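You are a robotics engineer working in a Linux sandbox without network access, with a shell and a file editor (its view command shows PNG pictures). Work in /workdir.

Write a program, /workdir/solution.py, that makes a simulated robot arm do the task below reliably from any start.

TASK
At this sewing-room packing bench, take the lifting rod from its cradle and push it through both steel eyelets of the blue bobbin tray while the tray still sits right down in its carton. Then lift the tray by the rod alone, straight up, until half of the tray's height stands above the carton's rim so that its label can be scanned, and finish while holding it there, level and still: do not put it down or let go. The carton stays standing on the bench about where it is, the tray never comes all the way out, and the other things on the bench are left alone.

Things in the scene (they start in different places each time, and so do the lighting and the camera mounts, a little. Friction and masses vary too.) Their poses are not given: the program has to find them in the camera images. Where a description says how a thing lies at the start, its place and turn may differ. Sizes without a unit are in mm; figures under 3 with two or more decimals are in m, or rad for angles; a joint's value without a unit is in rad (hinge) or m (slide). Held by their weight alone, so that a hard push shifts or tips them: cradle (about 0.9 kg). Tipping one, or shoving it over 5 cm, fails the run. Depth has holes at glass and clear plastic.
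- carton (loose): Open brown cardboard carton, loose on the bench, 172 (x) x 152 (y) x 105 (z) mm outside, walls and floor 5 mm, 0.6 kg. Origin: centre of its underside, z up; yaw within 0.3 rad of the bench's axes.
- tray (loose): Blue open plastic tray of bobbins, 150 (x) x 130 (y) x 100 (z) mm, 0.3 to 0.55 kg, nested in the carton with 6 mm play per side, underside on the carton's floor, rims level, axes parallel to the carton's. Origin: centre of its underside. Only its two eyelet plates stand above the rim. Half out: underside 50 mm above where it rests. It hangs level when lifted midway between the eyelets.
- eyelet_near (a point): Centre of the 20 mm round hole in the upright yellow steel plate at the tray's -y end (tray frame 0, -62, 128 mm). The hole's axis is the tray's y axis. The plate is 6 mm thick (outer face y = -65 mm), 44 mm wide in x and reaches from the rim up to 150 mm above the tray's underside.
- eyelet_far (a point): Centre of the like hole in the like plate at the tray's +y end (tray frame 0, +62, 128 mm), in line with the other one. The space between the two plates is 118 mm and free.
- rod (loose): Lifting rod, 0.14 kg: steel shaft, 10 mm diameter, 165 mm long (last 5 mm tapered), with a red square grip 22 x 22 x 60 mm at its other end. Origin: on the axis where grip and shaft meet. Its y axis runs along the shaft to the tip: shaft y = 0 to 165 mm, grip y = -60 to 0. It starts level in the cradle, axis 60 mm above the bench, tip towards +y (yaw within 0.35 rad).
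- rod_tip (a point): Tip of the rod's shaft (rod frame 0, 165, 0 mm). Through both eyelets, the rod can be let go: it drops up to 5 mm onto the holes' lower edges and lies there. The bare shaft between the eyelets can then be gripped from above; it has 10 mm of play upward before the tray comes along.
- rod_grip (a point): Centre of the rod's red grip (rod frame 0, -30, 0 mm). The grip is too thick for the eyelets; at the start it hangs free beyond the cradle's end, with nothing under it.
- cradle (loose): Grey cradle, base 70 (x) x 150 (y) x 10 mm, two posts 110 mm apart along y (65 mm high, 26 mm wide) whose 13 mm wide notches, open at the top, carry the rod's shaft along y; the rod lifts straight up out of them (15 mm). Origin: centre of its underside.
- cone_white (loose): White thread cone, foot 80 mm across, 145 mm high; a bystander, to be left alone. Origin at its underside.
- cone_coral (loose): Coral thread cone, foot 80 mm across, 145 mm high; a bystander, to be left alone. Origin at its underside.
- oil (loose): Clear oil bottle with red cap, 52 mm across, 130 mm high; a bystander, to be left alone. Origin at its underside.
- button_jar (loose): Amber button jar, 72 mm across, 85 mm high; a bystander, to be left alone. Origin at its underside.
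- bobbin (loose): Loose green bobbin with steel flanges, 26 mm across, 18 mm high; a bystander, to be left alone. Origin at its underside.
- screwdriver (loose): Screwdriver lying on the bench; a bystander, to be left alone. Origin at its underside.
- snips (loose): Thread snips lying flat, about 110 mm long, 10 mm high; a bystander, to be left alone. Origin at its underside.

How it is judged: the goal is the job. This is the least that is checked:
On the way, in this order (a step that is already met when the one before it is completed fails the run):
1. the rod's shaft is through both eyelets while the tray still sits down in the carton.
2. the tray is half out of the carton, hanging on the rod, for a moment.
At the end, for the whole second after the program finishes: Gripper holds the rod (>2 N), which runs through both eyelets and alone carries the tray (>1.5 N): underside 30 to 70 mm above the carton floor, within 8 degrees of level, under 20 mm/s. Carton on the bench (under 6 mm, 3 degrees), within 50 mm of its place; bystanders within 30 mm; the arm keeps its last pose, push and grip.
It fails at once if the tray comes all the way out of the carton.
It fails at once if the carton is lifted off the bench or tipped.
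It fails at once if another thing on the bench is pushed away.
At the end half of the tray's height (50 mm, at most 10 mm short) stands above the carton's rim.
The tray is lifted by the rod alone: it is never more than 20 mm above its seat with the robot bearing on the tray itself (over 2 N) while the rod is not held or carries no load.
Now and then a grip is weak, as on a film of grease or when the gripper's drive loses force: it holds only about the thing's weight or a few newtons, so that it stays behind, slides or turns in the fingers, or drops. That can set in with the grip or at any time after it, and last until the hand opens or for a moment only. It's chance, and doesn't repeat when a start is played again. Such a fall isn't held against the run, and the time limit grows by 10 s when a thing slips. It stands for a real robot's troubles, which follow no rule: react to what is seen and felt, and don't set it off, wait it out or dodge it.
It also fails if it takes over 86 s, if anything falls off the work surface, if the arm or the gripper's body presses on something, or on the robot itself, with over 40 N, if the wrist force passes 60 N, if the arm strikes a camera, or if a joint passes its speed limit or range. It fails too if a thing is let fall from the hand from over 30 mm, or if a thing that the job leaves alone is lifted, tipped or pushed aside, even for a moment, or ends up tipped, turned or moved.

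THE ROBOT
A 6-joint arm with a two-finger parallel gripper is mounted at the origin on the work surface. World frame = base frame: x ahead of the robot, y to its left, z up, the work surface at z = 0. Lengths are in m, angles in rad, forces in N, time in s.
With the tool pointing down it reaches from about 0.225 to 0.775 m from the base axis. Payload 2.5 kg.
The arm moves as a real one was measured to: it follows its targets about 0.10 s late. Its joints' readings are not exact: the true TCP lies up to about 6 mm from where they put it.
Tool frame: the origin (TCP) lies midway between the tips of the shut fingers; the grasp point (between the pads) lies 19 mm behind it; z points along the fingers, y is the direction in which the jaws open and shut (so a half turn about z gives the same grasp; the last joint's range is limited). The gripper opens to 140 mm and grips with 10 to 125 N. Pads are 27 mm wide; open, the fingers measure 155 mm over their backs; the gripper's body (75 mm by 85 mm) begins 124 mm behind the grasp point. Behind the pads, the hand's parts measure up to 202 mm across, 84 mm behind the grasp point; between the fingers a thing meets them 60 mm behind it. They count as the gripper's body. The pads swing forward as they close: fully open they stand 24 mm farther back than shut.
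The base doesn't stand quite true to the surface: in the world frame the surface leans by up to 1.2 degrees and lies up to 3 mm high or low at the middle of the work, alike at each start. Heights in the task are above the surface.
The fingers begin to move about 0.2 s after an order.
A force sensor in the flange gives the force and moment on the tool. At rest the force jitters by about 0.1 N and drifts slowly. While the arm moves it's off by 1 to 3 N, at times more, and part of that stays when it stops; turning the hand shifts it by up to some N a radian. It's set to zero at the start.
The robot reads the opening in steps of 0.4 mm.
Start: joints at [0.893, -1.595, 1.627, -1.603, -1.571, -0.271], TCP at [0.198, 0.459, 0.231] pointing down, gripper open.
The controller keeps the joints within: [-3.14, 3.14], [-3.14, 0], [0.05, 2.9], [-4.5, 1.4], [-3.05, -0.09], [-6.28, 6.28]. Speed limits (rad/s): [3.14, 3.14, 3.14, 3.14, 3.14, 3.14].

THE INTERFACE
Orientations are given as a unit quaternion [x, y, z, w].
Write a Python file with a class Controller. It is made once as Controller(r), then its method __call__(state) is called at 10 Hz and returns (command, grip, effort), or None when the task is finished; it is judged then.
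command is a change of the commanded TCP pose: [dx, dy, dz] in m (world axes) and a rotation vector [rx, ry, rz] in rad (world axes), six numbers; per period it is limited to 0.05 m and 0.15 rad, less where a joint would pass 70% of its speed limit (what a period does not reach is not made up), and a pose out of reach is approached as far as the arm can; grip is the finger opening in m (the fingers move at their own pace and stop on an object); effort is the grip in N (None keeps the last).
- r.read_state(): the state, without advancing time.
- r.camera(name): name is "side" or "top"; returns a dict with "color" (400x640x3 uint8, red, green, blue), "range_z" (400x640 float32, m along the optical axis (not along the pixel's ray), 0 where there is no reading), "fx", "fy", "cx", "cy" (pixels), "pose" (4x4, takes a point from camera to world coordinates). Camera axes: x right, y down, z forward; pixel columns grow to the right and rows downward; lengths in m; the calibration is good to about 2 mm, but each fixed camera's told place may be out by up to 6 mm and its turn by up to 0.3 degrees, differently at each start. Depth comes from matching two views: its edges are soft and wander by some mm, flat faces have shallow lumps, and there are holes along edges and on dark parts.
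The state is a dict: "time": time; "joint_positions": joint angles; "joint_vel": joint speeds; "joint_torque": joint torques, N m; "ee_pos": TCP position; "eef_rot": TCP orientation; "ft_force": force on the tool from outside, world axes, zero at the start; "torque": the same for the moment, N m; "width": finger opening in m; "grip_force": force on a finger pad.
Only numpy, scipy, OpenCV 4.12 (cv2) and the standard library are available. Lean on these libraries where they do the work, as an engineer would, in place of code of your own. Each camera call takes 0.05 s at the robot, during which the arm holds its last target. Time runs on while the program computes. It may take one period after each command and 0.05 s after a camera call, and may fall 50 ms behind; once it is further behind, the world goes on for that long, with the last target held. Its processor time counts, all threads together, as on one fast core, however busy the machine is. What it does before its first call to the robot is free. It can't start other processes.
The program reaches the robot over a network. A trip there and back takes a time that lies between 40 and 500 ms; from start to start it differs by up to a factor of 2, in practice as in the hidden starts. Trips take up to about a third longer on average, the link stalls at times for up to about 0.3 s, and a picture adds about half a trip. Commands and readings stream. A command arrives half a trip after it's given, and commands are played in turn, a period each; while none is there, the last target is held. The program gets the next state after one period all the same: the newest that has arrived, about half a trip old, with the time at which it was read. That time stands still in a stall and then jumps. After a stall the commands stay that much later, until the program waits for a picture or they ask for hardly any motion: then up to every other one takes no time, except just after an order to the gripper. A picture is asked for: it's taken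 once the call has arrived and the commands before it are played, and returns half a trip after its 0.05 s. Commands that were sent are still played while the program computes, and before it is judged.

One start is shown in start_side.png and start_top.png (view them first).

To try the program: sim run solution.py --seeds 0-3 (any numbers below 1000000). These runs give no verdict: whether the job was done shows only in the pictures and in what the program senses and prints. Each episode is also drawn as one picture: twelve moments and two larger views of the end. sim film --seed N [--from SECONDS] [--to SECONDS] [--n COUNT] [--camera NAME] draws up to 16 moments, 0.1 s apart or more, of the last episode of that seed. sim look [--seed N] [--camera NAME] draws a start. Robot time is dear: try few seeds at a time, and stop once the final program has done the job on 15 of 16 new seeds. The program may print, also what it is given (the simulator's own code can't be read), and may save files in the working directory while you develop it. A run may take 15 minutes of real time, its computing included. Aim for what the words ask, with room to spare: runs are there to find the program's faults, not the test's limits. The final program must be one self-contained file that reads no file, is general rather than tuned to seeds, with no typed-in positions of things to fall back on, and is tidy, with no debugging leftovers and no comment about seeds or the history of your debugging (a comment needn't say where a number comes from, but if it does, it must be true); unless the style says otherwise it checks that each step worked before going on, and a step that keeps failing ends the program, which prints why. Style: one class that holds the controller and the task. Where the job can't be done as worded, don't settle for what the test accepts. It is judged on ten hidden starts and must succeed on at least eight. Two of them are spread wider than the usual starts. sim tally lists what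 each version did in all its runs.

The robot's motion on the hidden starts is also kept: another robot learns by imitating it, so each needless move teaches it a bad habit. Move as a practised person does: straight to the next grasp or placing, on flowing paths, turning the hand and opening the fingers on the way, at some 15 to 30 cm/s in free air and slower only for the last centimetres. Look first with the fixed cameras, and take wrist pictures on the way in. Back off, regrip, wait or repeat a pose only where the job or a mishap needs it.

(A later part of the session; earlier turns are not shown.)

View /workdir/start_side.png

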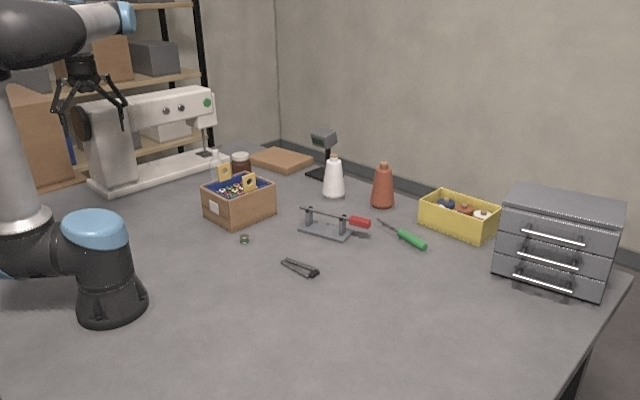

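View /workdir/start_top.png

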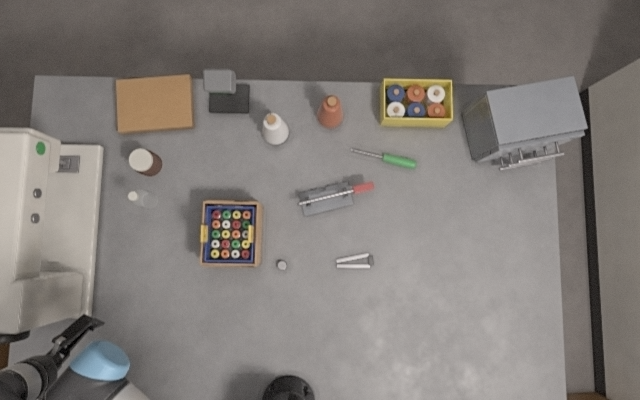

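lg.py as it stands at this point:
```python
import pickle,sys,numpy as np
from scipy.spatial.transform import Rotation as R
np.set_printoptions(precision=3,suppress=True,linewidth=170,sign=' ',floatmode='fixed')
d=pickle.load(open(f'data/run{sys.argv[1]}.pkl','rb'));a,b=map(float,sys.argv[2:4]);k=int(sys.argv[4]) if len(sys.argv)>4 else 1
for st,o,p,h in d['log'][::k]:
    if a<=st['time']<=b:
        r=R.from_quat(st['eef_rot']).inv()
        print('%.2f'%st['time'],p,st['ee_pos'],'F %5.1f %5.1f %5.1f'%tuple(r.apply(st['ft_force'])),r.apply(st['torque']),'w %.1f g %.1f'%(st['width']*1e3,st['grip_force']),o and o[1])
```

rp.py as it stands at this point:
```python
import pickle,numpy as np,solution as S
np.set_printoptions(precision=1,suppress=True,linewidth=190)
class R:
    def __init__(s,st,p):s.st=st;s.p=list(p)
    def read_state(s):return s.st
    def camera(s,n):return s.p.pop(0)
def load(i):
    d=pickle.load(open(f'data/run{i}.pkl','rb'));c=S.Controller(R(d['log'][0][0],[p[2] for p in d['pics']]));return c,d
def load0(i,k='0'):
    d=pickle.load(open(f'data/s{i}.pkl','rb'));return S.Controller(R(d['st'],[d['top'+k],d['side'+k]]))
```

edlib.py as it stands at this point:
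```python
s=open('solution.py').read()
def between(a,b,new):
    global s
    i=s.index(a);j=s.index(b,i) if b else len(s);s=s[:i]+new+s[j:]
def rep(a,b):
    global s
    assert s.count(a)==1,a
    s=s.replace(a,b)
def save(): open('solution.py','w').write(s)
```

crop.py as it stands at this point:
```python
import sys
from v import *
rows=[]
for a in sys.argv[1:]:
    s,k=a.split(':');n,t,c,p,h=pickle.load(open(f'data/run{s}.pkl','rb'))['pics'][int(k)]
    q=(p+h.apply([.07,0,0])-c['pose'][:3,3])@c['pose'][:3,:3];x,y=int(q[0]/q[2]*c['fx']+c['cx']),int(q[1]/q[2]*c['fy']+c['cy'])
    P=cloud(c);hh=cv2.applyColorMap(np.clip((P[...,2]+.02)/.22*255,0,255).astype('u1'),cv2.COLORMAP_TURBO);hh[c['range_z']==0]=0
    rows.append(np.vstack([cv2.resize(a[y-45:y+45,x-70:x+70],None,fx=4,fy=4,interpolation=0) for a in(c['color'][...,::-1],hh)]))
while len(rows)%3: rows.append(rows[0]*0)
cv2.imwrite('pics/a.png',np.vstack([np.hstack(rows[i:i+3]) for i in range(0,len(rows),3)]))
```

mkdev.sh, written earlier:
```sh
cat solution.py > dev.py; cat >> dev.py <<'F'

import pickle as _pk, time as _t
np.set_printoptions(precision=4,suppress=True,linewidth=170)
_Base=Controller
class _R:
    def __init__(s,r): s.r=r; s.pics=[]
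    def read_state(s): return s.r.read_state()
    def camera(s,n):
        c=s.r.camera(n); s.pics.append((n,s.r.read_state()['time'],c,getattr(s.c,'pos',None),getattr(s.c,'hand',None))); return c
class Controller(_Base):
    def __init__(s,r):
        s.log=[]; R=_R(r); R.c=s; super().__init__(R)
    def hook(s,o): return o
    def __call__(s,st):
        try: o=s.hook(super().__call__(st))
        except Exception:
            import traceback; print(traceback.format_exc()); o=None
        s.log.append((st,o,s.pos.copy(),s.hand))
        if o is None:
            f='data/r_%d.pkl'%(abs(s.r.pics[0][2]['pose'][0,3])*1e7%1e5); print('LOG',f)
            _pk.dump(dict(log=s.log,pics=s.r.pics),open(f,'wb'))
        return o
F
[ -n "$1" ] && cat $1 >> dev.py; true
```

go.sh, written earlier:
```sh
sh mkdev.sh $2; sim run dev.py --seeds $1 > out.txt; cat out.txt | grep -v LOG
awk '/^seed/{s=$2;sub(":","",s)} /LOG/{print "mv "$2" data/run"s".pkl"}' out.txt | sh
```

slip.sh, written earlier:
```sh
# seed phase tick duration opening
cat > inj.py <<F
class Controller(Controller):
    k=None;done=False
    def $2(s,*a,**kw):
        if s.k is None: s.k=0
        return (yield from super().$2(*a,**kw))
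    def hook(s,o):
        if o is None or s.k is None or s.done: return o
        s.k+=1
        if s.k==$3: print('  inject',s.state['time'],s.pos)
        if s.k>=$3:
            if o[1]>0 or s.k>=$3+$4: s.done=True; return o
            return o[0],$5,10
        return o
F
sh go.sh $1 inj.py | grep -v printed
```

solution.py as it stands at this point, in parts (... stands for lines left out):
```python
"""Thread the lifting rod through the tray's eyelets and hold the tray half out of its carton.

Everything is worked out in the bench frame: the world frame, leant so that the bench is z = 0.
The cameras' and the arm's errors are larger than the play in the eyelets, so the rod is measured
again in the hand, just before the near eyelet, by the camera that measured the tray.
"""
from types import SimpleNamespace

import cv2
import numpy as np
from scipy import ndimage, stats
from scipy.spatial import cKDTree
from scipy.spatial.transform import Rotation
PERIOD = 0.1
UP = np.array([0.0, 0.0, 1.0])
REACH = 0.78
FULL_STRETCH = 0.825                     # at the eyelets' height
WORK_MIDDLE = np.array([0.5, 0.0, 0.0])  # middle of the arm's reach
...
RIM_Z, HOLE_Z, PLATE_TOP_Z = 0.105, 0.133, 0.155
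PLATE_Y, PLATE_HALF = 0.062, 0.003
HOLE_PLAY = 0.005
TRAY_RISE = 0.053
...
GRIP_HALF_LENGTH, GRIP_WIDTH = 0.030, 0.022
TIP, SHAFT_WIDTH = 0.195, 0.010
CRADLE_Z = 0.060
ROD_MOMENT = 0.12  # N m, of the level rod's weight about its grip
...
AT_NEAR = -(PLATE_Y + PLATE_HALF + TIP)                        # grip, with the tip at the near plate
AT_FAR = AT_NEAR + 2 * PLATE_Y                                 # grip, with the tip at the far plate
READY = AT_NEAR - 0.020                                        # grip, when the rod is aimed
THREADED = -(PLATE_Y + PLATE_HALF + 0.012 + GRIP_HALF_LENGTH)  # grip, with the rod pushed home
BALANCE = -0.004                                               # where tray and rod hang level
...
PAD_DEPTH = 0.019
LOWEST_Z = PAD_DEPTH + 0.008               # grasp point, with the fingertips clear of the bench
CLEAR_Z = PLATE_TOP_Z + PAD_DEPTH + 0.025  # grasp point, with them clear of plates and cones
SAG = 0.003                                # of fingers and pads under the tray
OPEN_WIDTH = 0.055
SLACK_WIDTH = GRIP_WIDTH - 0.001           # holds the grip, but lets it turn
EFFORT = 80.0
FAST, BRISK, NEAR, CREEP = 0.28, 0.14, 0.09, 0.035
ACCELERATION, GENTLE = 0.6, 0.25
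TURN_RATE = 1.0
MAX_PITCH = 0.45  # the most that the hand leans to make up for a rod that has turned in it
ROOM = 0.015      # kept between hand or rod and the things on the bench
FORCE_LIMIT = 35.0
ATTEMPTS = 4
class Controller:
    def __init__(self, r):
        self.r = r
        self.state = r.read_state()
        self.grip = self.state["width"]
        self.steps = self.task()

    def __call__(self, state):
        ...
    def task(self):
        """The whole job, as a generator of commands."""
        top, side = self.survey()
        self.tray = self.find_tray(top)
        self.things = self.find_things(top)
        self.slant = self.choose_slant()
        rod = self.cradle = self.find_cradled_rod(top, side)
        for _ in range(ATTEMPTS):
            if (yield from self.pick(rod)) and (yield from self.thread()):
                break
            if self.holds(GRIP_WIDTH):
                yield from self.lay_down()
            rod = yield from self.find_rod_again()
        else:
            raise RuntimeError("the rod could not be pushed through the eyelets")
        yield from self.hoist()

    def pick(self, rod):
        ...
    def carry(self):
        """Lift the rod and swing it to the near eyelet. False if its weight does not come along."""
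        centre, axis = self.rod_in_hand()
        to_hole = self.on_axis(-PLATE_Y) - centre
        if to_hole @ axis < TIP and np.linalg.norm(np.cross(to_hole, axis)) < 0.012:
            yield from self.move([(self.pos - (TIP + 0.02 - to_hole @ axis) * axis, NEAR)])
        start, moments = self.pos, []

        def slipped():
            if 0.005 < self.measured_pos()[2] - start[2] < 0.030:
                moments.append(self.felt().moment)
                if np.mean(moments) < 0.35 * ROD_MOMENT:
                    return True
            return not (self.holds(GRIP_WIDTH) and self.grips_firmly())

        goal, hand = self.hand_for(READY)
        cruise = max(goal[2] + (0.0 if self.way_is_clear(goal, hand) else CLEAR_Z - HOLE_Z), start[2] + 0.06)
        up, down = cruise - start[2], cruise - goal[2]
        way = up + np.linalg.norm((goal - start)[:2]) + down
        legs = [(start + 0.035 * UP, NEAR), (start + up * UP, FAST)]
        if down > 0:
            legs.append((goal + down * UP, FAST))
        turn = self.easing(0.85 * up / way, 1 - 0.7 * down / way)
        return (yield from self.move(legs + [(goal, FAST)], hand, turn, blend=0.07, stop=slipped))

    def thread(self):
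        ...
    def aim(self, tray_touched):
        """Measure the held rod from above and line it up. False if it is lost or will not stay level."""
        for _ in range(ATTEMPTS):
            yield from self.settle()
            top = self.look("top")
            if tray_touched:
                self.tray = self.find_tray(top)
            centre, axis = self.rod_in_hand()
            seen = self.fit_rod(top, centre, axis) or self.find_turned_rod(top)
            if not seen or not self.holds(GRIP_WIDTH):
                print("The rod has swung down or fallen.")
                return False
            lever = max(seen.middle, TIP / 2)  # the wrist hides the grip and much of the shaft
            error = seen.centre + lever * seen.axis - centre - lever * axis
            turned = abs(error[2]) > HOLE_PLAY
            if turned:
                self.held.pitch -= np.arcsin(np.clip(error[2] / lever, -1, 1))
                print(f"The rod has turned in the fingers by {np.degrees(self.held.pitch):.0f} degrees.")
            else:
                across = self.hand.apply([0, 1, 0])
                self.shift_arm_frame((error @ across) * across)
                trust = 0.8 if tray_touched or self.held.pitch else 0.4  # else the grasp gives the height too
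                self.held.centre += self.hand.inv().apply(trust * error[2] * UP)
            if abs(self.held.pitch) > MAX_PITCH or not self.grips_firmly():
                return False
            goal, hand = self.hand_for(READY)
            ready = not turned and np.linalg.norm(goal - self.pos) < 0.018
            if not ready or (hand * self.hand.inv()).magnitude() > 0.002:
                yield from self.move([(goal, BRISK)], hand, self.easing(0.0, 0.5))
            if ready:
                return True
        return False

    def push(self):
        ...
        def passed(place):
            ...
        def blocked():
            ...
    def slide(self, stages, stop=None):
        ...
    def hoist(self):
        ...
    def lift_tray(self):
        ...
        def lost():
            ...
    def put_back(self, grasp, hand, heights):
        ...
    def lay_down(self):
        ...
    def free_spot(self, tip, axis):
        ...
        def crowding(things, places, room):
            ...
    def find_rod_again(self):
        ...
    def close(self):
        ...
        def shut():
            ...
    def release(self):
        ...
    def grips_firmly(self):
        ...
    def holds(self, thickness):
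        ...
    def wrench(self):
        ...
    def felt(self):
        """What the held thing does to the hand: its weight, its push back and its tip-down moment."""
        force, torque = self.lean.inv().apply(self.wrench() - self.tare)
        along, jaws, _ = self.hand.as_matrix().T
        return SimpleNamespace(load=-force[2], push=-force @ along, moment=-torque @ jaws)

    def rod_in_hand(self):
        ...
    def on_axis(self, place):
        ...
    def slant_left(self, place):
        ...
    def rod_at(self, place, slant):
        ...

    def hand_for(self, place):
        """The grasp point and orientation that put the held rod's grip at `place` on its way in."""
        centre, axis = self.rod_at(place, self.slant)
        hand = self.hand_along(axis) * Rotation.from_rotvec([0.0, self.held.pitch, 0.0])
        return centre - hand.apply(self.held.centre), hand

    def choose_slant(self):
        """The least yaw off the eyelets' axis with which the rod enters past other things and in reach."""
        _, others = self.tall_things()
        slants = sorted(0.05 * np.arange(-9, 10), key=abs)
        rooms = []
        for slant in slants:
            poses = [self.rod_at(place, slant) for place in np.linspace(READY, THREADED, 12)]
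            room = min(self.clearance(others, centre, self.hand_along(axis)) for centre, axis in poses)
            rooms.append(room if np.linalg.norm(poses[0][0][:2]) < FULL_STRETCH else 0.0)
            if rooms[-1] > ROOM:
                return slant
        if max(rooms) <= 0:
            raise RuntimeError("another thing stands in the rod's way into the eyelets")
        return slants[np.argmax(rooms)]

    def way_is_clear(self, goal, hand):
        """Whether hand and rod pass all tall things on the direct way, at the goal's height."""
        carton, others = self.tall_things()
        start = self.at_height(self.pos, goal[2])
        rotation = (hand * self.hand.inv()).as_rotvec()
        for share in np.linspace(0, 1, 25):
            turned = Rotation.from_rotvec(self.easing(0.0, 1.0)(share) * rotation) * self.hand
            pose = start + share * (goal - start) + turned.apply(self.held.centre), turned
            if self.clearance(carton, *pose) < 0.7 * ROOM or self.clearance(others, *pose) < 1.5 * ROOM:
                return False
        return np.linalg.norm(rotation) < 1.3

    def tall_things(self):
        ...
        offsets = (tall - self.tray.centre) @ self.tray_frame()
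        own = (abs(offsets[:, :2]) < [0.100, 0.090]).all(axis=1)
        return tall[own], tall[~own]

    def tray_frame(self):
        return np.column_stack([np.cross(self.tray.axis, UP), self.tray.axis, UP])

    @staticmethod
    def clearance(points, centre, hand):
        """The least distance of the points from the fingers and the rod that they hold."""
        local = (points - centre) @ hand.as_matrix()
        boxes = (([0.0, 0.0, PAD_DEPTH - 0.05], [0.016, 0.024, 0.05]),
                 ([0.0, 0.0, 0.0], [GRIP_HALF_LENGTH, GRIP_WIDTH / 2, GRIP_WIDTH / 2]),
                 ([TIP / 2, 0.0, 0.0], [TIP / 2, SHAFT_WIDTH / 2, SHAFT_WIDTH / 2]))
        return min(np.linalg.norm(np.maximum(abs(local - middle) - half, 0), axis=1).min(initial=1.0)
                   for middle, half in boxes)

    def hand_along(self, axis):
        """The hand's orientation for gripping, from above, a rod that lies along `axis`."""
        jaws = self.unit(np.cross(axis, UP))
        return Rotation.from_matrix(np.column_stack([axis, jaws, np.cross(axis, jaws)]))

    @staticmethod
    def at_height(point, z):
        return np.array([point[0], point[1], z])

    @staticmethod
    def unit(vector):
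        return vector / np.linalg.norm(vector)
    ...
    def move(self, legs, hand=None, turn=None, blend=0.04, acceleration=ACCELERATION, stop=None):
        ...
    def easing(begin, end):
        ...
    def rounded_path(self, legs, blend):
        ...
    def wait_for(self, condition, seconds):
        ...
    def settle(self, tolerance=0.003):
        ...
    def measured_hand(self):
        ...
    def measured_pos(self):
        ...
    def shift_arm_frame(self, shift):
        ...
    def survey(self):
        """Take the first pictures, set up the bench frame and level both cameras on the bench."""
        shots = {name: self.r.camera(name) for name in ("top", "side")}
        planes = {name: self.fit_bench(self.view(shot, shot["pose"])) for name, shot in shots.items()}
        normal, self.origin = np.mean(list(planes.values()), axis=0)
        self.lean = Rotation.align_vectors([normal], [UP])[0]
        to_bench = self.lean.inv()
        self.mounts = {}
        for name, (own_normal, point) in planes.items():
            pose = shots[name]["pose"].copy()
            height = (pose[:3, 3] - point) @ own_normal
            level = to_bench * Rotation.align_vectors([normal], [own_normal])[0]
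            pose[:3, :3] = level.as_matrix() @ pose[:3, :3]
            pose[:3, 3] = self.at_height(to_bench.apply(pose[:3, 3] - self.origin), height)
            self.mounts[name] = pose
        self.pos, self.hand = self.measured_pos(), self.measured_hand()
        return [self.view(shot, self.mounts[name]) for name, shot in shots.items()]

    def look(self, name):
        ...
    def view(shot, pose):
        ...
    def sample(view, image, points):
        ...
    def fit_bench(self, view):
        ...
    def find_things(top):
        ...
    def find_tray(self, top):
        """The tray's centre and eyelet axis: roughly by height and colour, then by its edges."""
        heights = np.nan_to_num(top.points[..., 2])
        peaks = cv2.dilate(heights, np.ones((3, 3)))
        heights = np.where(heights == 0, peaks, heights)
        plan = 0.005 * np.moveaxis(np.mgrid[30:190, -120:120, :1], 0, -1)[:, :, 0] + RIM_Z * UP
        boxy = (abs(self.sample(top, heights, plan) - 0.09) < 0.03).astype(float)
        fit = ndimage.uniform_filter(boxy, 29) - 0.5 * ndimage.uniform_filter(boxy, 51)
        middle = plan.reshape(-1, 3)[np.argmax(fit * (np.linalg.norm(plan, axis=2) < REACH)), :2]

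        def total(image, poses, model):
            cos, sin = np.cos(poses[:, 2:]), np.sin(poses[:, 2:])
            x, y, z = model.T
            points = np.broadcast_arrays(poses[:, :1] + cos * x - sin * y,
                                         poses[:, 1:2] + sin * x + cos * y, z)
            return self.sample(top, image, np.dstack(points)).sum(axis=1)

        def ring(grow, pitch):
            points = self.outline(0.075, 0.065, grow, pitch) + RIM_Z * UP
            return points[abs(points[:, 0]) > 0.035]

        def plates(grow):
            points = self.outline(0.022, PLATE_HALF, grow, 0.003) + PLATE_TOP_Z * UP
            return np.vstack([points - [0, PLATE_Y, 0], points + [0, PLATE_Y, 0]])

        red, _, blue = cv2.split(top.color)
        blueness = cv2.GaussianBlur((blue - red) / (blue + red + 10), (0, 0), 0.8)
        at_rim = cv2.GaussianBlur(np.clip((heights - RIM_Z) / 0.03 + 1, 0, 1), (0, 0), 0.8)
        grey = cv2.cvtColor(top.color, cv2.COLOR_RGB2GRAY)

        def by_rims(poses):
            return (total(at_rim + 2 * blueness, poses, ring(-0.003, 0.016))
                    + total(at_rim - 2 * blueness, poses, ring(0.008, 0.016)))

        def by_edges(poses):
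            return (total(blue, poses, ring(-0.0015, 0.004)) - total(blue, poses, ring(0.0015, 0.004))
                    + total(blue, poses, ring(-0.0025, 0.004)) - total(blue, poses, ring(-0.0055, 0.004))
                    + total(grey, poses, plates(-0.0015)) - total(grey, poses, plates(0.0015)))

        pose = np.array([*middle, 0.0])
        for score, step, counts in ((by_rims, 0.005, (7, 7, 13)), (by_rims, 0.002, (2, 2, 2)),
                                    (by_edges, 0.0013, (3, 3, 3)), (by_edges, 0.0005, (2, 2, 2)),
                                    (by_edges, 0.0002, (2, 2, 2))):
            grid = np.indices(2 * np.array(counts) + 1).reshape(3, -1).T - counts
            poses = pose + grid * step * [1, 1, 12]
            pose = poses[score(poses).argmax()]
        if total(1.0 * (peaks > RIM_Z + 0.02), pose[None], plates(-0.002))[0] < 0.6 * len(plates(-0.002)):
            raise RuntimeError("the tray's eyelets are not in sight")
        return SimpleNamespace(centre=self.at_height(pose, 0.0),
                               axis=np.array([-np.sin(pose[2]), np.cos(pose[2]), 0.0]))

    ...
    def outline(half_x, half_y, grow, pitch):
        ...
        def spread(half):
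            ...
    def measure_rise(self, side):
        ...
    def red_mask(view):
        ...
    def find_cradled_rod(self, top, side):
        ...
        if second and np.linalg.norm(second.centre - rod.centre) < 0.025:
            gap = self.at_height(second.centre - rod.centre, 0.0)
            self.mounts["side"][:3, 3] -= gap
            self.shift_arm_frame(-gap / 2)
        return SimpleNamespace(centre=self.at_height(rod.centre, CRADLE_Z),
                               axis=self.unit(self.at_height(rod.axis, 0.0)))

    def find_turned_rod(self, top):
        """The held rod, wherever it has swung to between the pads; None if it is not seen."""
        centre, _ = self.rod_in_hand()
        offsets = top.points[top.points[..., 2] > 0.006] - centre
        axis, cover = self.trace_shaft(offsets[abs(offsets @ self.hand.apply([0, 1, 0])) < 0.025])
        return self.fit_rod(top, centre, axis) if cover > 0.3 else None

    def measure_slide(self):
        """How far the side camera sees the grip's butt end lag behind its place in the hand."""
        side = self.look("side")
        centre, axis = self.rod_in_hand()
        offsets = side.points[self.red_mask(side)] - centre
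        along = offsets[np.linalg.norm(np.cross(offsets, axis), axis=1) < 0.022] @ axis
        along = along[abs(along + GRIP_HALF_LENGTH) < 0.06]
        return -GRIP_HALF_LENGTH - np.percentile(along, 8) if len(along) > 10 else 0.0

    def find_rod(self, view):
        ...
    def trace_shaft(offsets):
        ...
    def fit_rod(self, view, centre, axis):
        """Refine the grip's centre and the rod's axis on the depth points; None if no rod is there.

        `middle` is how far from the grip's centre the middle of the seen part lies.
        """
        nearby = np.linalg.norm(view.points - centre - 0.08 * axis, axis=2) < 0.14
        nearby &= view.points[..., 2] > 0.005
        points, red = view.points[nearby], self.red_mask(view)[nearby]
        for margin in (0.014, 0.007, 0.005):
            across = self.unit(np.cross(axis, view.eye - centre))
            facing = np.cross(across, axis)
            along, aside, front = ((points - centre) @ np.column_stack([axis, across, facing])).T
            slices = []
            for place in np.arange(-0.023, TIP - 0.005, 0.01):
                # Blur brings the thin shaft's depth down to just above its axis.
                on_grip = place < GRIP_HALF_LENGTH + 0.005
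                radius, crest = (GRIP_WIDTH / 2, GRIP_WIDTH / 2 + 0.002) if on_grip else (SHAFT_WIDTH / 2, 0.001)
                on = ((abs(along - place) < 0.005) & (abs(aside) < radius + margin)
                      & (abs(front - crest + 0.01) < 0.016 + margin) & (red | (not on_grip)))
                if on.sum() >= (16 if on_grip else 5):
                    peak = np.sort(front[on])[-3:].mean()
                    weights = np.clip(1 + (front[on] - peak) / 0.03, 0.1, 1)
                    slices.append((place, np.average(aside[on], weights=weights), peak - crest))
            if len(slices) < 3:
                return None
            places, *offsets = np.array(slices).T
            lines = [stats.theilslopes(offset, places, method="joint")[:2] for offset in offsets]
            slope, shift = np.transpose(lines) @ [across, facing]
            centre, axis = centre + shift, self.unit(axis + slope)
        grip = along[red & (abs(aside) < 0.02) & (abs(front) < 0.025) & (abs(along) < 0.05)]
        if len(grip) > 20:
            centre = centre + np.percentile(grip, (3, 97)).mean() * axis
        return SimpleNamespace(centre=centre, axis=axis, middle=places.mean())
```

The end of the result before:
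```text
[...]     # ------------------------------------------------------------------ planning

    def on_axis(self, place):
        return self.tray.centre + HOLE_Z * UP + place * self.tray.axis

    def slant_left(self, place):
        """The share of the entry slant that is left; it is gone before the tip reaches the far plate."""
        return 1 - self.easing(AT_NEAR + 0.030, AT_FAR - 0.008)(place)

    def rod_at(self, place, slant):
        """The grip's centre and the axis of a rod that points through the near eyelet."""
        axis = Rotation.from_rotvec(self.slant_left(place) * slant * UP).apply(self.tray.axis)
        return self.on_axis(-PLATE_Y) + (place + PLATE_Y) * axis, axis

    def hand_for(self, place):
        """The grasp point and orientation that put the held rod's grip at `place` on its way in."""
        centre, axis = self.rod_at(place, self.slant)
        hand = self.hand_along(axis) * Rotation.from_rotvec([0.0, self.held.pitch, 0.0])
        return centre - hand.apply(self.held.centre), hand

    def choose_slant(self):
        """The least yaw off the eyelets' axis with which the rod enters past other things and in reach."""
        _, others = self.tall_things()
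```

```bash
cd /workdir; python3 lg.py 29 5.4 8.3 | cut -c1-120; cat > t8.py <<'E'
from rp import *
o=[]
for c in [load0(i) for i in list(range(6))+list(range(9,27))]+[load(i)[0] for i in (6,7,8,27,28,29,30,31,32)]:
    top,side=c.survey();c.tray=c.find_tray(top);c.things=c.find_things(top);r=c.find_rod(top);a,b=c.tall_things()
    o.append([np.linalg.norm((b-r.centre)[:,:2],axis=1).min(),np.linalg.norm((a-r.centre-.195*r.axis)[:,:2],axis=1).min()])
print(np.sort(o,axis=0)[:6].T*1e3)
E
python3 t8.py
```

```text
5.40 [ 0.581 -0.349  0.060] [ 0.580 -0.350  0.043] F   2.0  -2.4   0.4 [-0.052  0.033 -0.045] w 55.2 g 0.0 0.0
5.51 [ 0.581 -0.349  0.060] [ 0.580 -0.350  0.042] F   2.2  -2.3   0.1 [-0.041  0.030 -0.035] w 55.2 g 0.0 0.0
5.61 [ 0.581 -0.349  0.060] [ 0.580 -0.350  0.042] F   1.9  -2.5   0.2 [-0.054  0.027 -0.031] w 40.8 g 0.0 0.0
5.70 [ 0.581 -0.349  0.063] [ 0.580 -0.350  0.042] F   3.0  -1.9  -3.8 [ 0.051  0.466 -0.227] w 19.3 g 64.3 0.0
5.81 [ 0.581 -0.349  0.071] [ 0.580 -0.350  0.042] F   2.2  -3.3  -2.4 [ 0.200  0.238 -0.145] w 18.9 g 80.3 0.0
5.91 [ 0.581 -0.349  0.080] [ 0.580 -0.350  0.042] F   2.2  -2.7  -0.6 [ 0.013  0.075 -0.101] w 18.9 g 80.1 0.0
6.00 [ 0.581 -0.349  0.088] [ 0.580 -0.350  0.044] F   2.1  -2.4   2.6 [-0.039 -0.090 -0.045] w 18.9 g 79.8 0.0
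6.11 [ 0.581 -0.349  0.097] [ 0.580 -0.350  0.051] F   2.2  -2.8   2.6 [-0.044 -0.102 -0.041] w 18.9 g 79.8 0.0
6.21 [ 0.581 -0.349  0.110] [ 0.580 -0.350  0.059] F   1.9  -2.2   1.9 [-0.040 -0.102 -0.032] w 18.9 g 79.8 0.0
6.31 [ 0.582 -0.347  0.120] [ 0.580 -0.350  0.068] F   2.2  -2.7   2.4 [-0.042 -0.093 -0.039] w 18.9 g 79.8 0.0
6.41 [ 0.586 -0.337  0.127] [ 0.580 -0.350  0.077] F   1.8  -2.0   3.0 [-0.045 -0.099 -0.047] w 18.9 g 79.8 0.0
6.51 [ 0.592 -0.321  0.131] [ 0.581 -0.350  0.089] F   1.9  -2.9   2.0 [-0.032 -0.135 -0.044] w 18.9 g 79.8 0.0
6.61 [ 0.601 -0.298  0.133] [ 0.581 -0.348  0.099] F   1.2  -3.5   2.2 [ 0.060 -0.300 -0.048] w 18.9 g 79.8 0.0
6.71 [ 0.610 -0.273  0.133] [ 0.584 -0.340  0.106] F   0.8  -2.8   1.6 [ 0.065 -0.295 -0.039] w 18.9 g 79.8 0.0
6.81 [ 0.620 -0.247  0.133] [ 0.590 -0.325  0.111] F   1.4  -3.0   1.8 [ 0.044 -0.267 -0.037] w 18.9 g 79.8 0.0
6.90 [ 0.630 -0.222  0.133] [ 0.598 -0.305  0.113] F   2.0  -3.0   1.3 [ 0.014 -0.191 -0.041] w 18.9 g 79.8 0.0
7.01 [ 0.640 -0.196  0.133] [ 0.608 -0.279  0.113] F   2.0  -5.1   1.1 [ 0.417 -0.059 -0.030] w 18.9 g 79.6 0.0
7.11 [ 0.650 -0.171  0.133] [ 0.618 -0.254  0.113] F   2.1  -2.6   1.9 [-0.046 -0.150 -0.035] w 18.5 g 80.6 0.0
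7.21 [ 0.660 -0.145  0.133] [ 0.628 -0.228  0.113] F   2.0  -2.8   1.7 [-0.044 -0.077 -0.049] w 18.5 g 80.6 0.0
7.30 [ 0.670 -0.120  0.133] [ 0.637 -0.205  0.112] F   2.9  -3.6   1.9 [-0.041 -0.083 -0.042] w 18.5 g 80.6 0.0
7.41 [ 0.679 -0.094  0.133] [ 0.647 -0.177  0.112] F   3.4  -2.2   0.8 [-0.050 -0.079 -0.051] w 18.5 g 80.6 0.0
7.51 [ 0.689 -0.070  0.133] [ 0.657 -0.152  0.111] F   1.4  -3.7   0.9 [-0.057 -0.088 -0.059] w 18.5 g 80.6 0.0
7.60 [ 0.696 -0.052  0.133] [ 0.666 -0.128  0.111] F   2.2  -3.3   1.7 [-0.051 -0.091 -0.038] w 18.5 g 80.6 0.0
7.71 [ 0.701 -0.038  0.133] [ 0.677 -0.101  0.110] F   1.1  -5.1   1.8 [-0.073 -0.056 -0.053] w 18.5 g 80.6 0.0
7.81 [ 0.704 -0.031  0.133] [ 0.686 -0.077  0.110] F   3.6  -3.3   1.1 [-0.142  0.024 -0.050] w 18.5 g 80.6 0.0
7.91 [ 0.705 -0.028  0.133] [ 0.694 -0.057  0.109] F   4.2  -2.9   2.0 [-0.154  0.044 -0.044] w 18.5 g 80.6 0.0
8.01 [ 0.705 -0.028  0.133] [ 0.699 -0.042  0.109] F   3.5  -1.9   1.7 [-0.163  0.062 -0.054] w 18.5 g 80.6 0.0
8.10 [ 0.705 -0.028  0.133] [ 0.702 -0.034  0.109] F   3.8  -2.3   1.2 [-0.162  0.053 -0.064] w 18.5 g 80.6 0.0
8.20 [ 0.705 -0.028  0.133] [ 0.704 -0.029  0.109] F   3.3  -2.9   1.9 [-0.119 -0.014 -0.047] w 18.5 g 80.6 0.0
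[[166.8 174.4 192.2 196.8 205.7 206. ]
 [ 71.   71.5  74.1  82.4 100.8 124.5]]
```

```bash
cd /workdir; python3 - <<'E'
from edlib import *
rep('''        self.steps = self.task()
''','''        self.lean = self.origin = None  # the bench frame in the arm's world frame
        self.mounts = {}                # camera poses
        self.pos = self.hand = None     # commanded grasp point and orientation
        self.tray = self.cradle = None  # centre and axis of the tray, and of the rod as it lay in the cradle
        self.things = None              # points of all that stands on the bench
        self.slant = 0.0                # yaw of the rod off the eyelets' axis as it enters
        self.held = None                # the grip's centre and the rod's pitch in the hand
        self.tare = self.wrench()
        self.steps = self.task()
''')
rep('''        to_bench = self.lean.inv()
        self.mounts = {}
''','''        to_bench = self.lean.inv()
''')
rep("False if its weight does not come along.","False if the grip fails on the way.")
rep('''"""What the held thing does to the hand: its weight, its push back and its tip-down moment."""''','''"""Downward load, backward push and tip-down moment on the hand, since they were last zeroed."""''')
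save()
E
sim run solution.py --seeds 100-107 | grep -v -e printed
```

```text
seed 100: ran (16.9 s, 0.14 s of it while the program computed)
  peaks (forces smoothed over 0.04 s; joint_speed as a share of its limit): {'wrist_N': 5.47, 'joint_speed': 0.3}
    Holding the tray 53 mm up, tilted 0.2 degrees, with 6.1 N in the hand.
seed 101: ran (18.78 s, 0.43 s of it while the program computed)
  peaks (forces smoothed over 0.04 s; joint_speed as a share of its limit): {'wrist_N': 4.88, 'joint_speed': 0.39}
    Holding the tray 52 mm up, tilted -0.0 degrees, with 5.4 N in the hand.
seed 102: ran (17.59 s, 0.26 s of it while the program computed)
  peaks (forces smoothed over 0.04 s; joint_speed as a share of its limit): {'wrist_N': 5.49, 'joint_speed': 0.31}
    Holding the tray 52 mm up, tilted 1.3 degrees, with 5.8 N in the hand.
seed 103: ran (2.21 s, 0.21 s of it while the program computed)
  peaks (forces smoothed over 0.04 s; joint_speed as a share of its limit): {'wrist_N': 0.02, 'joint_speed': 0.0}
    Giving up: another thing stands in the rod's way into the eyelets
seed 104: ran (16.64 s, 0.33 s of it while the program computed)
  peaks (forces smoothed over 0.04 s; joint_speed as a share of its limit): {'wrist_N': 5.49, 'joint_speed': 0.31}
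    Holding the tray 54 mm up, tilted 0.1 degrees, with 5.6 N in the hand.
seed 105: ran (18.62 s, 0.28 s of it while the program computed)
  peaks (forces smoothed over 0.04 s; joint_speed as a share of its limit): {'wrist_N': 5.3, 'joint_speed': 0.35}
    Holding the tray 54 mm up, tilted 2.4 degrees, with 5.6 N in the hand.
seed 106: ran (17.99 s, 0.15 s of it while the program computed)
  peaks (forces smoothed over 0.04 s; joint_speed as a share of its limit): {'wrist_N': 4.84, 'joint_speed': 0.33}
    Holding the tray 51 mm up, tilted 0.0 degrees, with 5.2 N in the hand.
seed 107: ran (17.59 s, 0.11 s of it while the program computed)
  peaks (forces smoothed over 0.04 s; joint_speed as a share of its limit): {'wrist_N': 5.39, 'joint_speed': 0.29}
    Holding the tray 54 mm up, tilted 1.0 degrees, with 5.6 N in the hand.
seed 100 drawn, picture: /workdir/pics/film_68_100.png
seed 101 drawn, picture: /workdir/pics/film_68_101.png
seed 102 drawn, picture: /workdir/pics/film_68_102.png
seed 104 drawn, picture: /workdir/pics/film_68_104.png
seed 105 drawn, picture: /workdir/pics/film_68_105.png
seed 106 drawn, picture: /workdir/pics/film_68_106.png
seed 107 drawn, picture: /workdir/pics/film_68_107.png
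8 run
```

```bash
cd /workdir; sh go.sh 103 >/dev/null; cat > t9.py <<'E'
from rp import *
import cv2
c=load(103)[0];top,side=c.survey();c.tray=t=c.find_tray(top);c.things=c.find_things(top);a,b=c.tall_things()
print(t.centre*1e3,t.axis*100,c.find_rod(top).centre*1e3)
P=(b-t.centre)@c.tray_frame();k=(abs(P[:,0])<.15)&(abs(P[:,1])<.4)
im=np.zeros((600,1600,3),'u1')
for p in P[k]:cv2.circle(im,(int(800-p[1]*2e3),int(300-p[0]*2e3)),2,(0,int(np.clip((p[2]-.08)*3900,0,255)),255),-1)
for p in (a-t.centre)@c.tray_frame():cv2.circle(im,(int(800-p[1]*2e3),int(300-p[0]*2e3)),2,(255,0,0),-1)
cv2.line(im,(0,300),(1600,300),(255,255,255))
cv2.imwrite('pics/a.png',np.vstack([im,cv2.resize(np.hstack([top.shot['color'],side.shot['color']])[...,::-1],(1600,500))]))
for s in .1*np.arange(-5,6): print(round(s,2),np.array([c.clearance(b,ce,c.hand_along(ax)) for ce,ax in[c.rod_at(p,s) for p in np.linspace(S.READY,S.THREADED,12)]])*1e3)
E
python3 t9.py
```

View /workdir/pics/a.png

```text
[669.1  -4.7   0. ] [-22.6  97.4   0. ] [ 492.  -191.5   61.5]
-0.5 [51.5 51.5 51.5 51.5 50.  44.1 24.9  4.7  0.   0.   0.   8. ]
-0.4 [45.8 45.8 45.8 45.8 44.3 38.6 20.3  2.8  0.   0.   0.   8. ]
-0.3 [38.6 38.6 38.6 38.6 37.4 32.9 15.8  0.9  0.   0.   0.   8. ]
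-0.2 [31.  31.  31.  31.  30.1 27.  11.3  0.   0.   0.   0.   8. ]
-0.1 [22.9 22.9 22.9 22.9 22.4 20.8  6.8  0.   0.   0.   0.   8. ]
0.0 [14.5 14.5 14.5 14.5 14.5 14.2  2.5  0.   0.   0.   0.   8. ]
0.1 [6.1 6.1 6.1 6.1 6.5 8.2 0.  0.  0.  0.  0.  8. ]
0.2 [0.  0.  0.  0.  0.6 1.6 0.  0.  0.  0.  0.  8. ]
0.3 [0. 0. 0. 0. 0. 0. 0. 0. 0. 0. 0. 8.]
0.4 [0. 0. 0. 0. 0. 0. 0. 0. 0. 0. 0. 8.]
0.5 [0. 0. 0. 0. 0. 0. 0. 0. 0. 0. 0. 8.]
```

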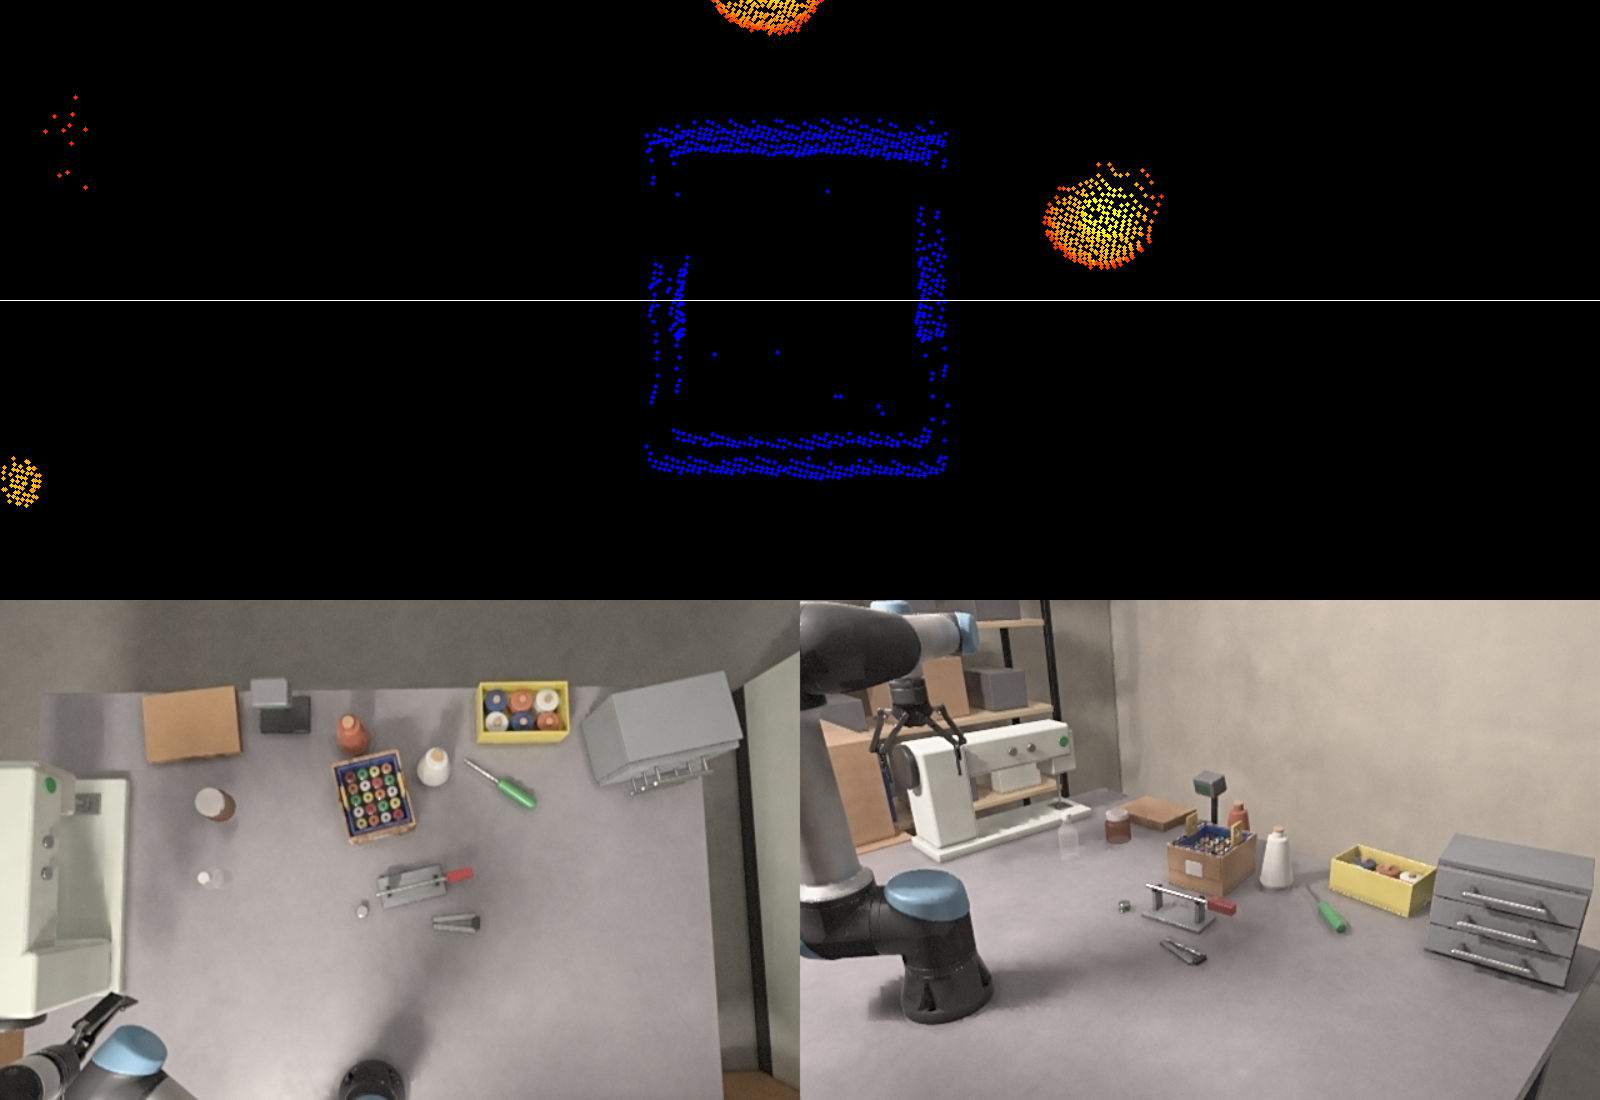

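```bash
cd /workdir; cp solution.py before_flip.py; python3 - <<'E'
from edlib import *
between("    def choose_slant","    def way_is_clear",'''    def choose_entry(self):
        """Settle the entry slant, and the end to enter from: the other one only if the nearer is blocked."""
        for _ in range(2):
            self.slant, room = self.least_slant()
            if room > 0.003:
                return
            self.tray.axis = -self.tray.axis
        raise RuntimeError("other things stand in the rod's way at both eyelets")

    def least_slant(self):
        """The least yaw off the eyelets' axis that takes the rod past other things, and the room it leaves."""
        _, others = self.tall_things()
        slants = sorted(0.05 * np.arange(-9, 10), key=abs)
        rooms = []
        for slant in slants:
            poses = [self.rod_at(place, slant) for place in np.linspace(READY, THREADED, 12)]
            room = min(self.clearance(others, centre, self.hand_along(axis)) for centre, axis in poses)
            rooms.append(room if np.linalg.norm(poses[0][0][:2]) < FULL_STRETCH else 0.0)
            if rooms[-1] > ROOM:
                return slant, room
        best = np.argmax(rooms - 0.01 * np.abs(slants))
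        return slants[best], rooms[best]

''')
rep("self.slant = self.choose_slant()","self.choose_entry()")
between("        return SimpleNamespace(centre=self.at_height(pose, 0.0),","    @staticmethod\n    def outline",'''        axis = np.array([-np.sin(pose[2]), np.cos(pose[2]), 0.0])
        if self.tray and self.tray.axis @ axis < 0:
            axis = -axis
        return SimpleNamespace(centre=self.at_height(pose, 0.0), axis=axis)

''')
rep("            seen = self.fit_rod(top, centre, axis) or self.find_turned_rod(top)\n",'''            seen = (self.fit_rod(top, centre, axis) or self.find_turned_rod(top)
                    or self.fit_rod(self.look("side"), centre, axis))
''')
rep("by the camera that measured the tray.\n","by the camera that measured the tray.\n\"Near\" is the eyelet that the rod enters first.\n")
save()
E
sh go.sh 103; python3 crop.py 103:2 103:3; cp $(ls -t pics/film_*_103.png | head -1) pics/b.png
```

View /workdir/pics/b.png

View /workdir/pics/a.png

```text
seed 103: ran (33.07 s, 0.85 s of it while the program computed)
  peaks (forces smoothed over 0.04 s; joint_speed as a share of its limit): {'wrist_N': 6.62, 'joint_speed': 0.44}
  printed:
      t=0.0 fit [[-0.5, 3.2], [-1.4, 2.3], [-2.4, 1.4]]
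      t=0.0 fit [[-4.2, -2.7], [-3.5, -3.4], [-2.9, -4.2]]
      clear False [ 0.6691 -0.0047] 0.23 [ 0.492  -0.1915  0.06  ] 0.0
      t=10.6 fit [[-2.5, 12.0], [-1.7, 3.7], [-0.9, -3.9]]
    The rod has turned in the fingers by -4 degrees.
      t=11.4 fit [[-1.7, -3.3], [-2.3, -8.2], [-2.9, -12.7]]
    The rod has turned in the fingers by -1 degrees.
      t=12.2 fit [[-2.8, 9.9], [-2.5, 0.5], [-2.2, -8.1]]
    The rod has turned in the fingers by -4 degrees.
      t=12.9 fit [[-2.4, -4.9], [-2.0, -11.7], [-1.6, -18.1]]
    The rod has turned in the fingers by 0 degrees.
      t=17.5 fit [[-0.2, 3.2], [0.3, 1.5], [0.7, -0.0]]
      clear True [ 0.6694 -0.0047] 0.23 [0.5819 0.3319 0.0275] 0.0
      t=23.2 fit [[-3.1, 1.8], [-0.2, -2.8], [2.5, -7.0]]
    Holding the tray 52 mm up, tilted 1.5 degrees, with 7.3 N in the hand.
seed 103 drawn, picture: /workdir/pics/film_70_103.png
1 run
```

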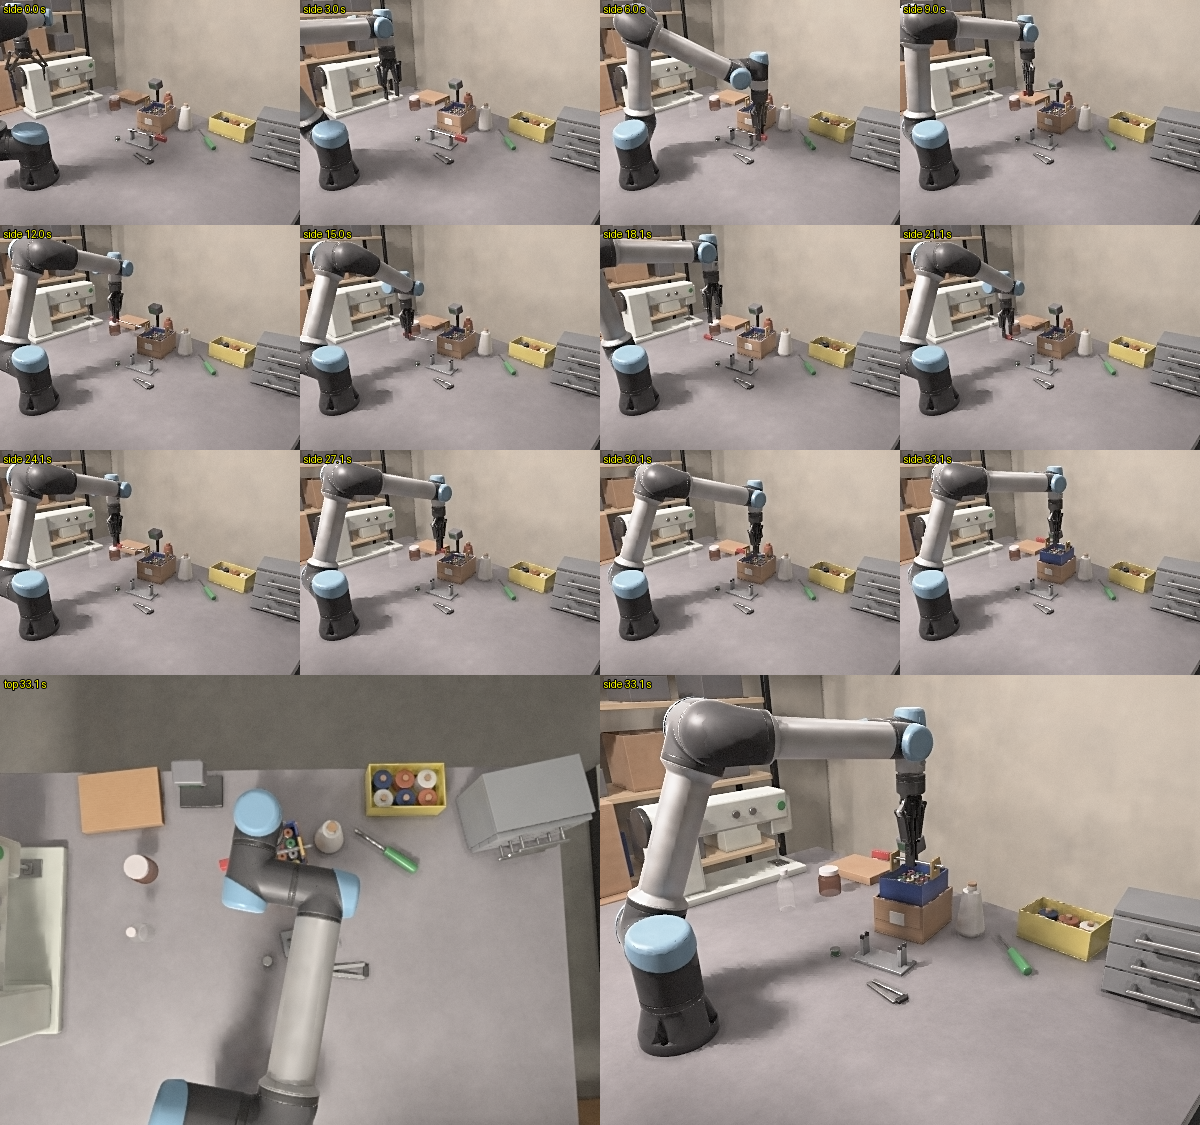

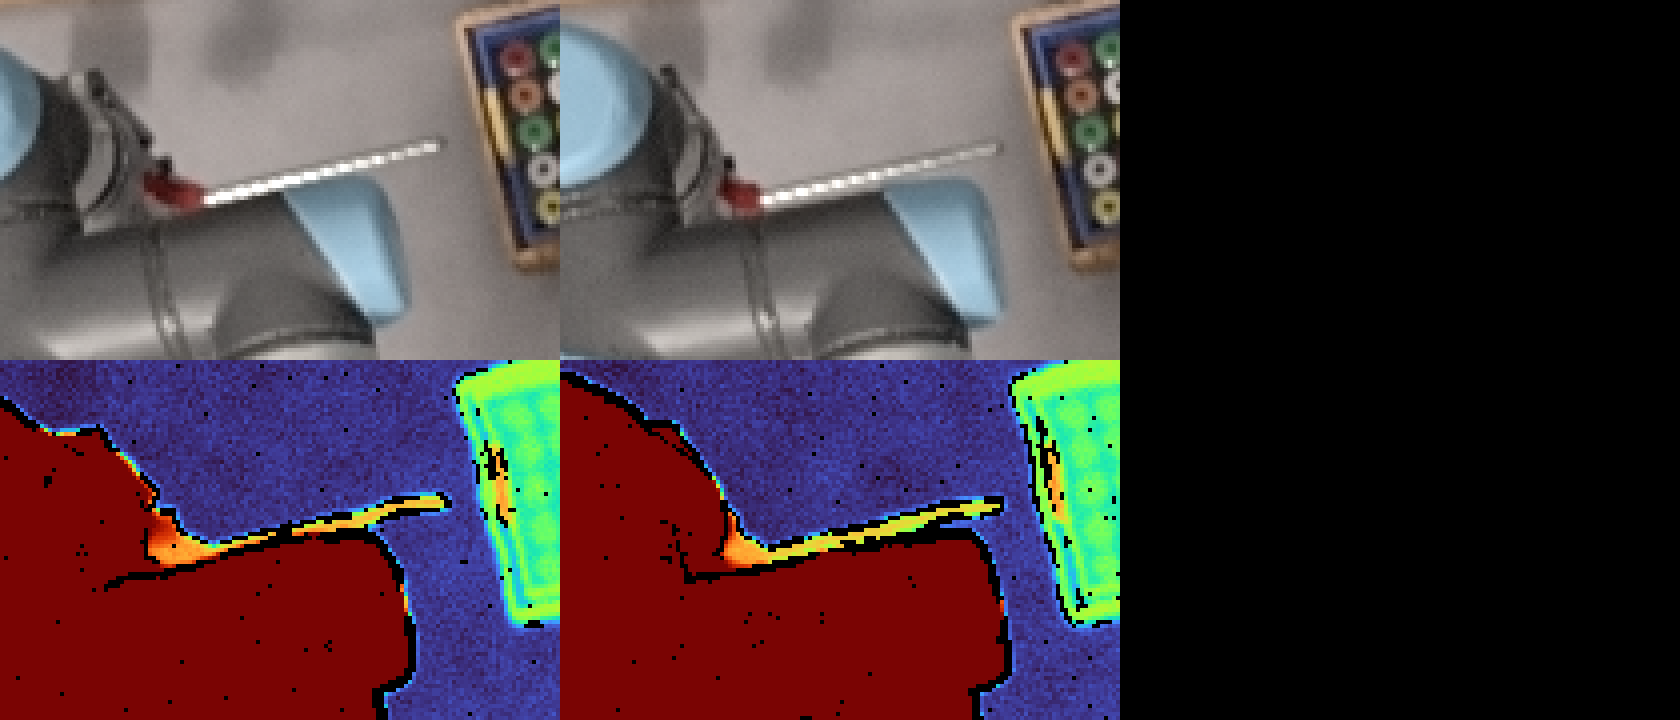

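```bash
cd /workdir; python3 - <<'E'
from edlib import *
between("            seen = (self.fit_rod(top","            if not seen","            seen = self.find_held_rod(top)\n")
rep("lever = max(seen.middle, TIP / 2)  #","lever = seen.middle  #")
between("    def find_turned_rod","    def measure_slide",'''    def find_held_rod(self, top):
        """The held rod's shaft: where it should be, swung between the pads, or from the side. Else None."""
        centre, axis = self.rod_in_hand()

        def shaft(view, guess):
            rod = self.fit_rod(view, centre, guess)
            return rod if rod and rod.middle > 2 * GRIP_HALF_LENGTH else None

        def swung():
            offsets = top.points[top.points[..., 2] > 0.006] - centre
            guess, cover = self.trace_shaft(offsets[abs(offsets @ self.hand.apply([0, 1, 0])) < 0.025])
            return shaft(top, guess) if cover > 0.2 else None

        return shaft(top, axis) or swung() or shaft(self.look("side"), axis)

''')
rep('''        nearby &= view.points[..., 2] > 0.005
''','''        by_arm = cv2.dilate((view.points[..., 2] > centre[2] + 0.15).astype(np.uint8), np.ones((7, 7)))
        nearby &= (view.points[..., 2] > 0.005) & (by_arm == 0)  # the arm's outline bleeds into the depth
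''')
save()
E
sed -i "s/hasattr(s,'held')/s.held/" mkdev.sh; sh go.sh 103; sh go.sh 22; sh slip.sh 26 carry 14 2 0.0218
```

```text
seed 103: ran (21.54 s, 0.53 s of it while the program computed)
  peaks (forces smoothed over 0.04 s; joint_speed as a share of its limit): {'wrist_N': 6.78, 'joint_speed': 0.44}
  printed:
      clear False [ 0.6691 -0.0047] 0.23 [ 0.492  -0.1915  0.06  ] 0.0
      t=10.6 fit [[-5.4, 9.6], [-3.3, 3.2], [-1.4, -2.7]]
    The rod has turned in the fingers by -3 degrees.
      t=11.4 fit [[-3.1, -2.4], [-2.3, -5.6], [-1.6, -8.5]]
    Holding the tray 52 mm up, tilted 1.5 degrees, with 7.2 N in the hand.
seed 103 drawn, picture: /workdir/pics/film_71_103.png
1 run
seed 22: ran (18.16 s, 0.4 s of it while the program computed)
  peaks (forces smoothed over 0.04 s; joint_speed as a share of its limit): {'wrist_N': 6.62, 'joint_speed': 0.3}
  printed:
      clear True [0.5498 0.1854] -0.5 [ 0.4314 -0.2895  0.06  ] 0.0
      t=8.4 fit [[-4.2, -11.1], [-2.0, -4.2], [-0.1, 2.1]]
    Holding the tray 53 mm up, tilted 0.2 degrees, with 6.7 N in the hand.
seed 22 drawn, picture: /workdir/pics/film_72_22.png
1 run
seed 26: ran (19.2 s, 0.42 s of it while the program computed)
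  peaks (forces smoothed over 0.04 s; joint_speed as a share of its limit): {'wrist_N': 5.41, 'joint_speed': 0.34}
      clear True [0.5768 0.2074] -0.33 [ 0.467  -0.3445  0.06  ] 0.0
      inject 7.0167 [ 0.5629 -0.2075  0.133 ]
    The grip has weakened on the way; looking at the rod.
      t=7.9 fit [[0.7, 0.1], [1.9, 0.4], [3.0, 0.8]]
    The rod has turned in the fingers by 21 degrees.
      t=9.5 fit [[1.4, -1.3], [2.8, -3.7], [4.1, -6.0]]
    Holding the tray 53 mm up, tilted 2.0 degrees, with 6.6 N in the hand.
seed 26 drawn, picture: /workdir/pics/film_73_26.png
1 run
```

```bash
cd /workdir; cat > t10.py <<'E'
from rp import *
for i,k in((103,2),(103,3),(22,2),(9,2),(32,2)):
    c,d=load(i);c.survey();v=c.view(d['pics'][k][2],c.mounts['top']);p,h=d['pics'][k][3:];ax=c.unit(c.at_height(h.apply([1,0,0]),0))
    P=(v.points.reshape(-1,3)-p)@np.c_[ax,np.cross(ax,S.UP),S.UP];P=P[(abs(P[:,1])<.02)&(abs(P[:,2])<.025)]
    q=c.fit_rod(v,p,ax)
    print(i,k,np.array([np.sort(P[abs(P[:,0]-s)<.005,2])[-3:].mean() for s in np.arange(.02,.2,.01)])*1e3,q.middle.round(3),(q.centre+q.middle*(q.axis-ax)-p)*1e3)
E
python3 t10.py 2>/dev/null; sed -i 's/np.ones((7, 7))/np.ones((11, 11))/' solution.py; python3 t10.py 2>/dev/null | sed 's/.*] 0/0/'
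```

```text
103 2 [17.3 10.1  9.3  8.8  4.1  5.6  8.9  4.9 16.2 14.3 12.6  3.9  6.6  2.8  0.4  2.8 -1.7  nan] 0.112 [ 4.6 -1.9  5.4]
103 3 [ 17.1   2.1   0.5  11.5   5.    9.    0.4   5.3  -1.6  -2.1  -4.7  -2.9   3.2  -5.9  -4.4  -6.9 -12.1   nan] 0.109 [ 3.9 -5.2 -4.3]
22 2 [ nan  nan  nan  nan  nan  nan  nan  nan  nan  nan  7.5 -1.  -5.2 -1.6 -1.   6.   2.4 -2.3] 0.157 [-0.5 -1.8 -1.9]
9 2 [ nan  nan  nan  nan  nan  nan  nan  nan  nan  4.1 -0.5  0.9 -0.1 -0.9 -3.2  0.6 -1.1 -3.6] 0.147 [ 8.1  5.5 -2. ]
32 2 [ nan  nan  nan  nan  nan  nan  nan 10.6  1.1 -2.4 -4.1 -1.8  1.2 -6.4  3.7  1.6  0.5 -3.8] 0.142 [ 3.9  0.2 -0.3]
0.157 [2.8 2.6 2.2]
0.162 [ 2.5  1.5 -6.8]
0.162 [ 1.4 -5.3 -2.5]
0.152 [ 8.   5.2 -0.8]
0.147 [ 3.6  0.2 -0.5]
```

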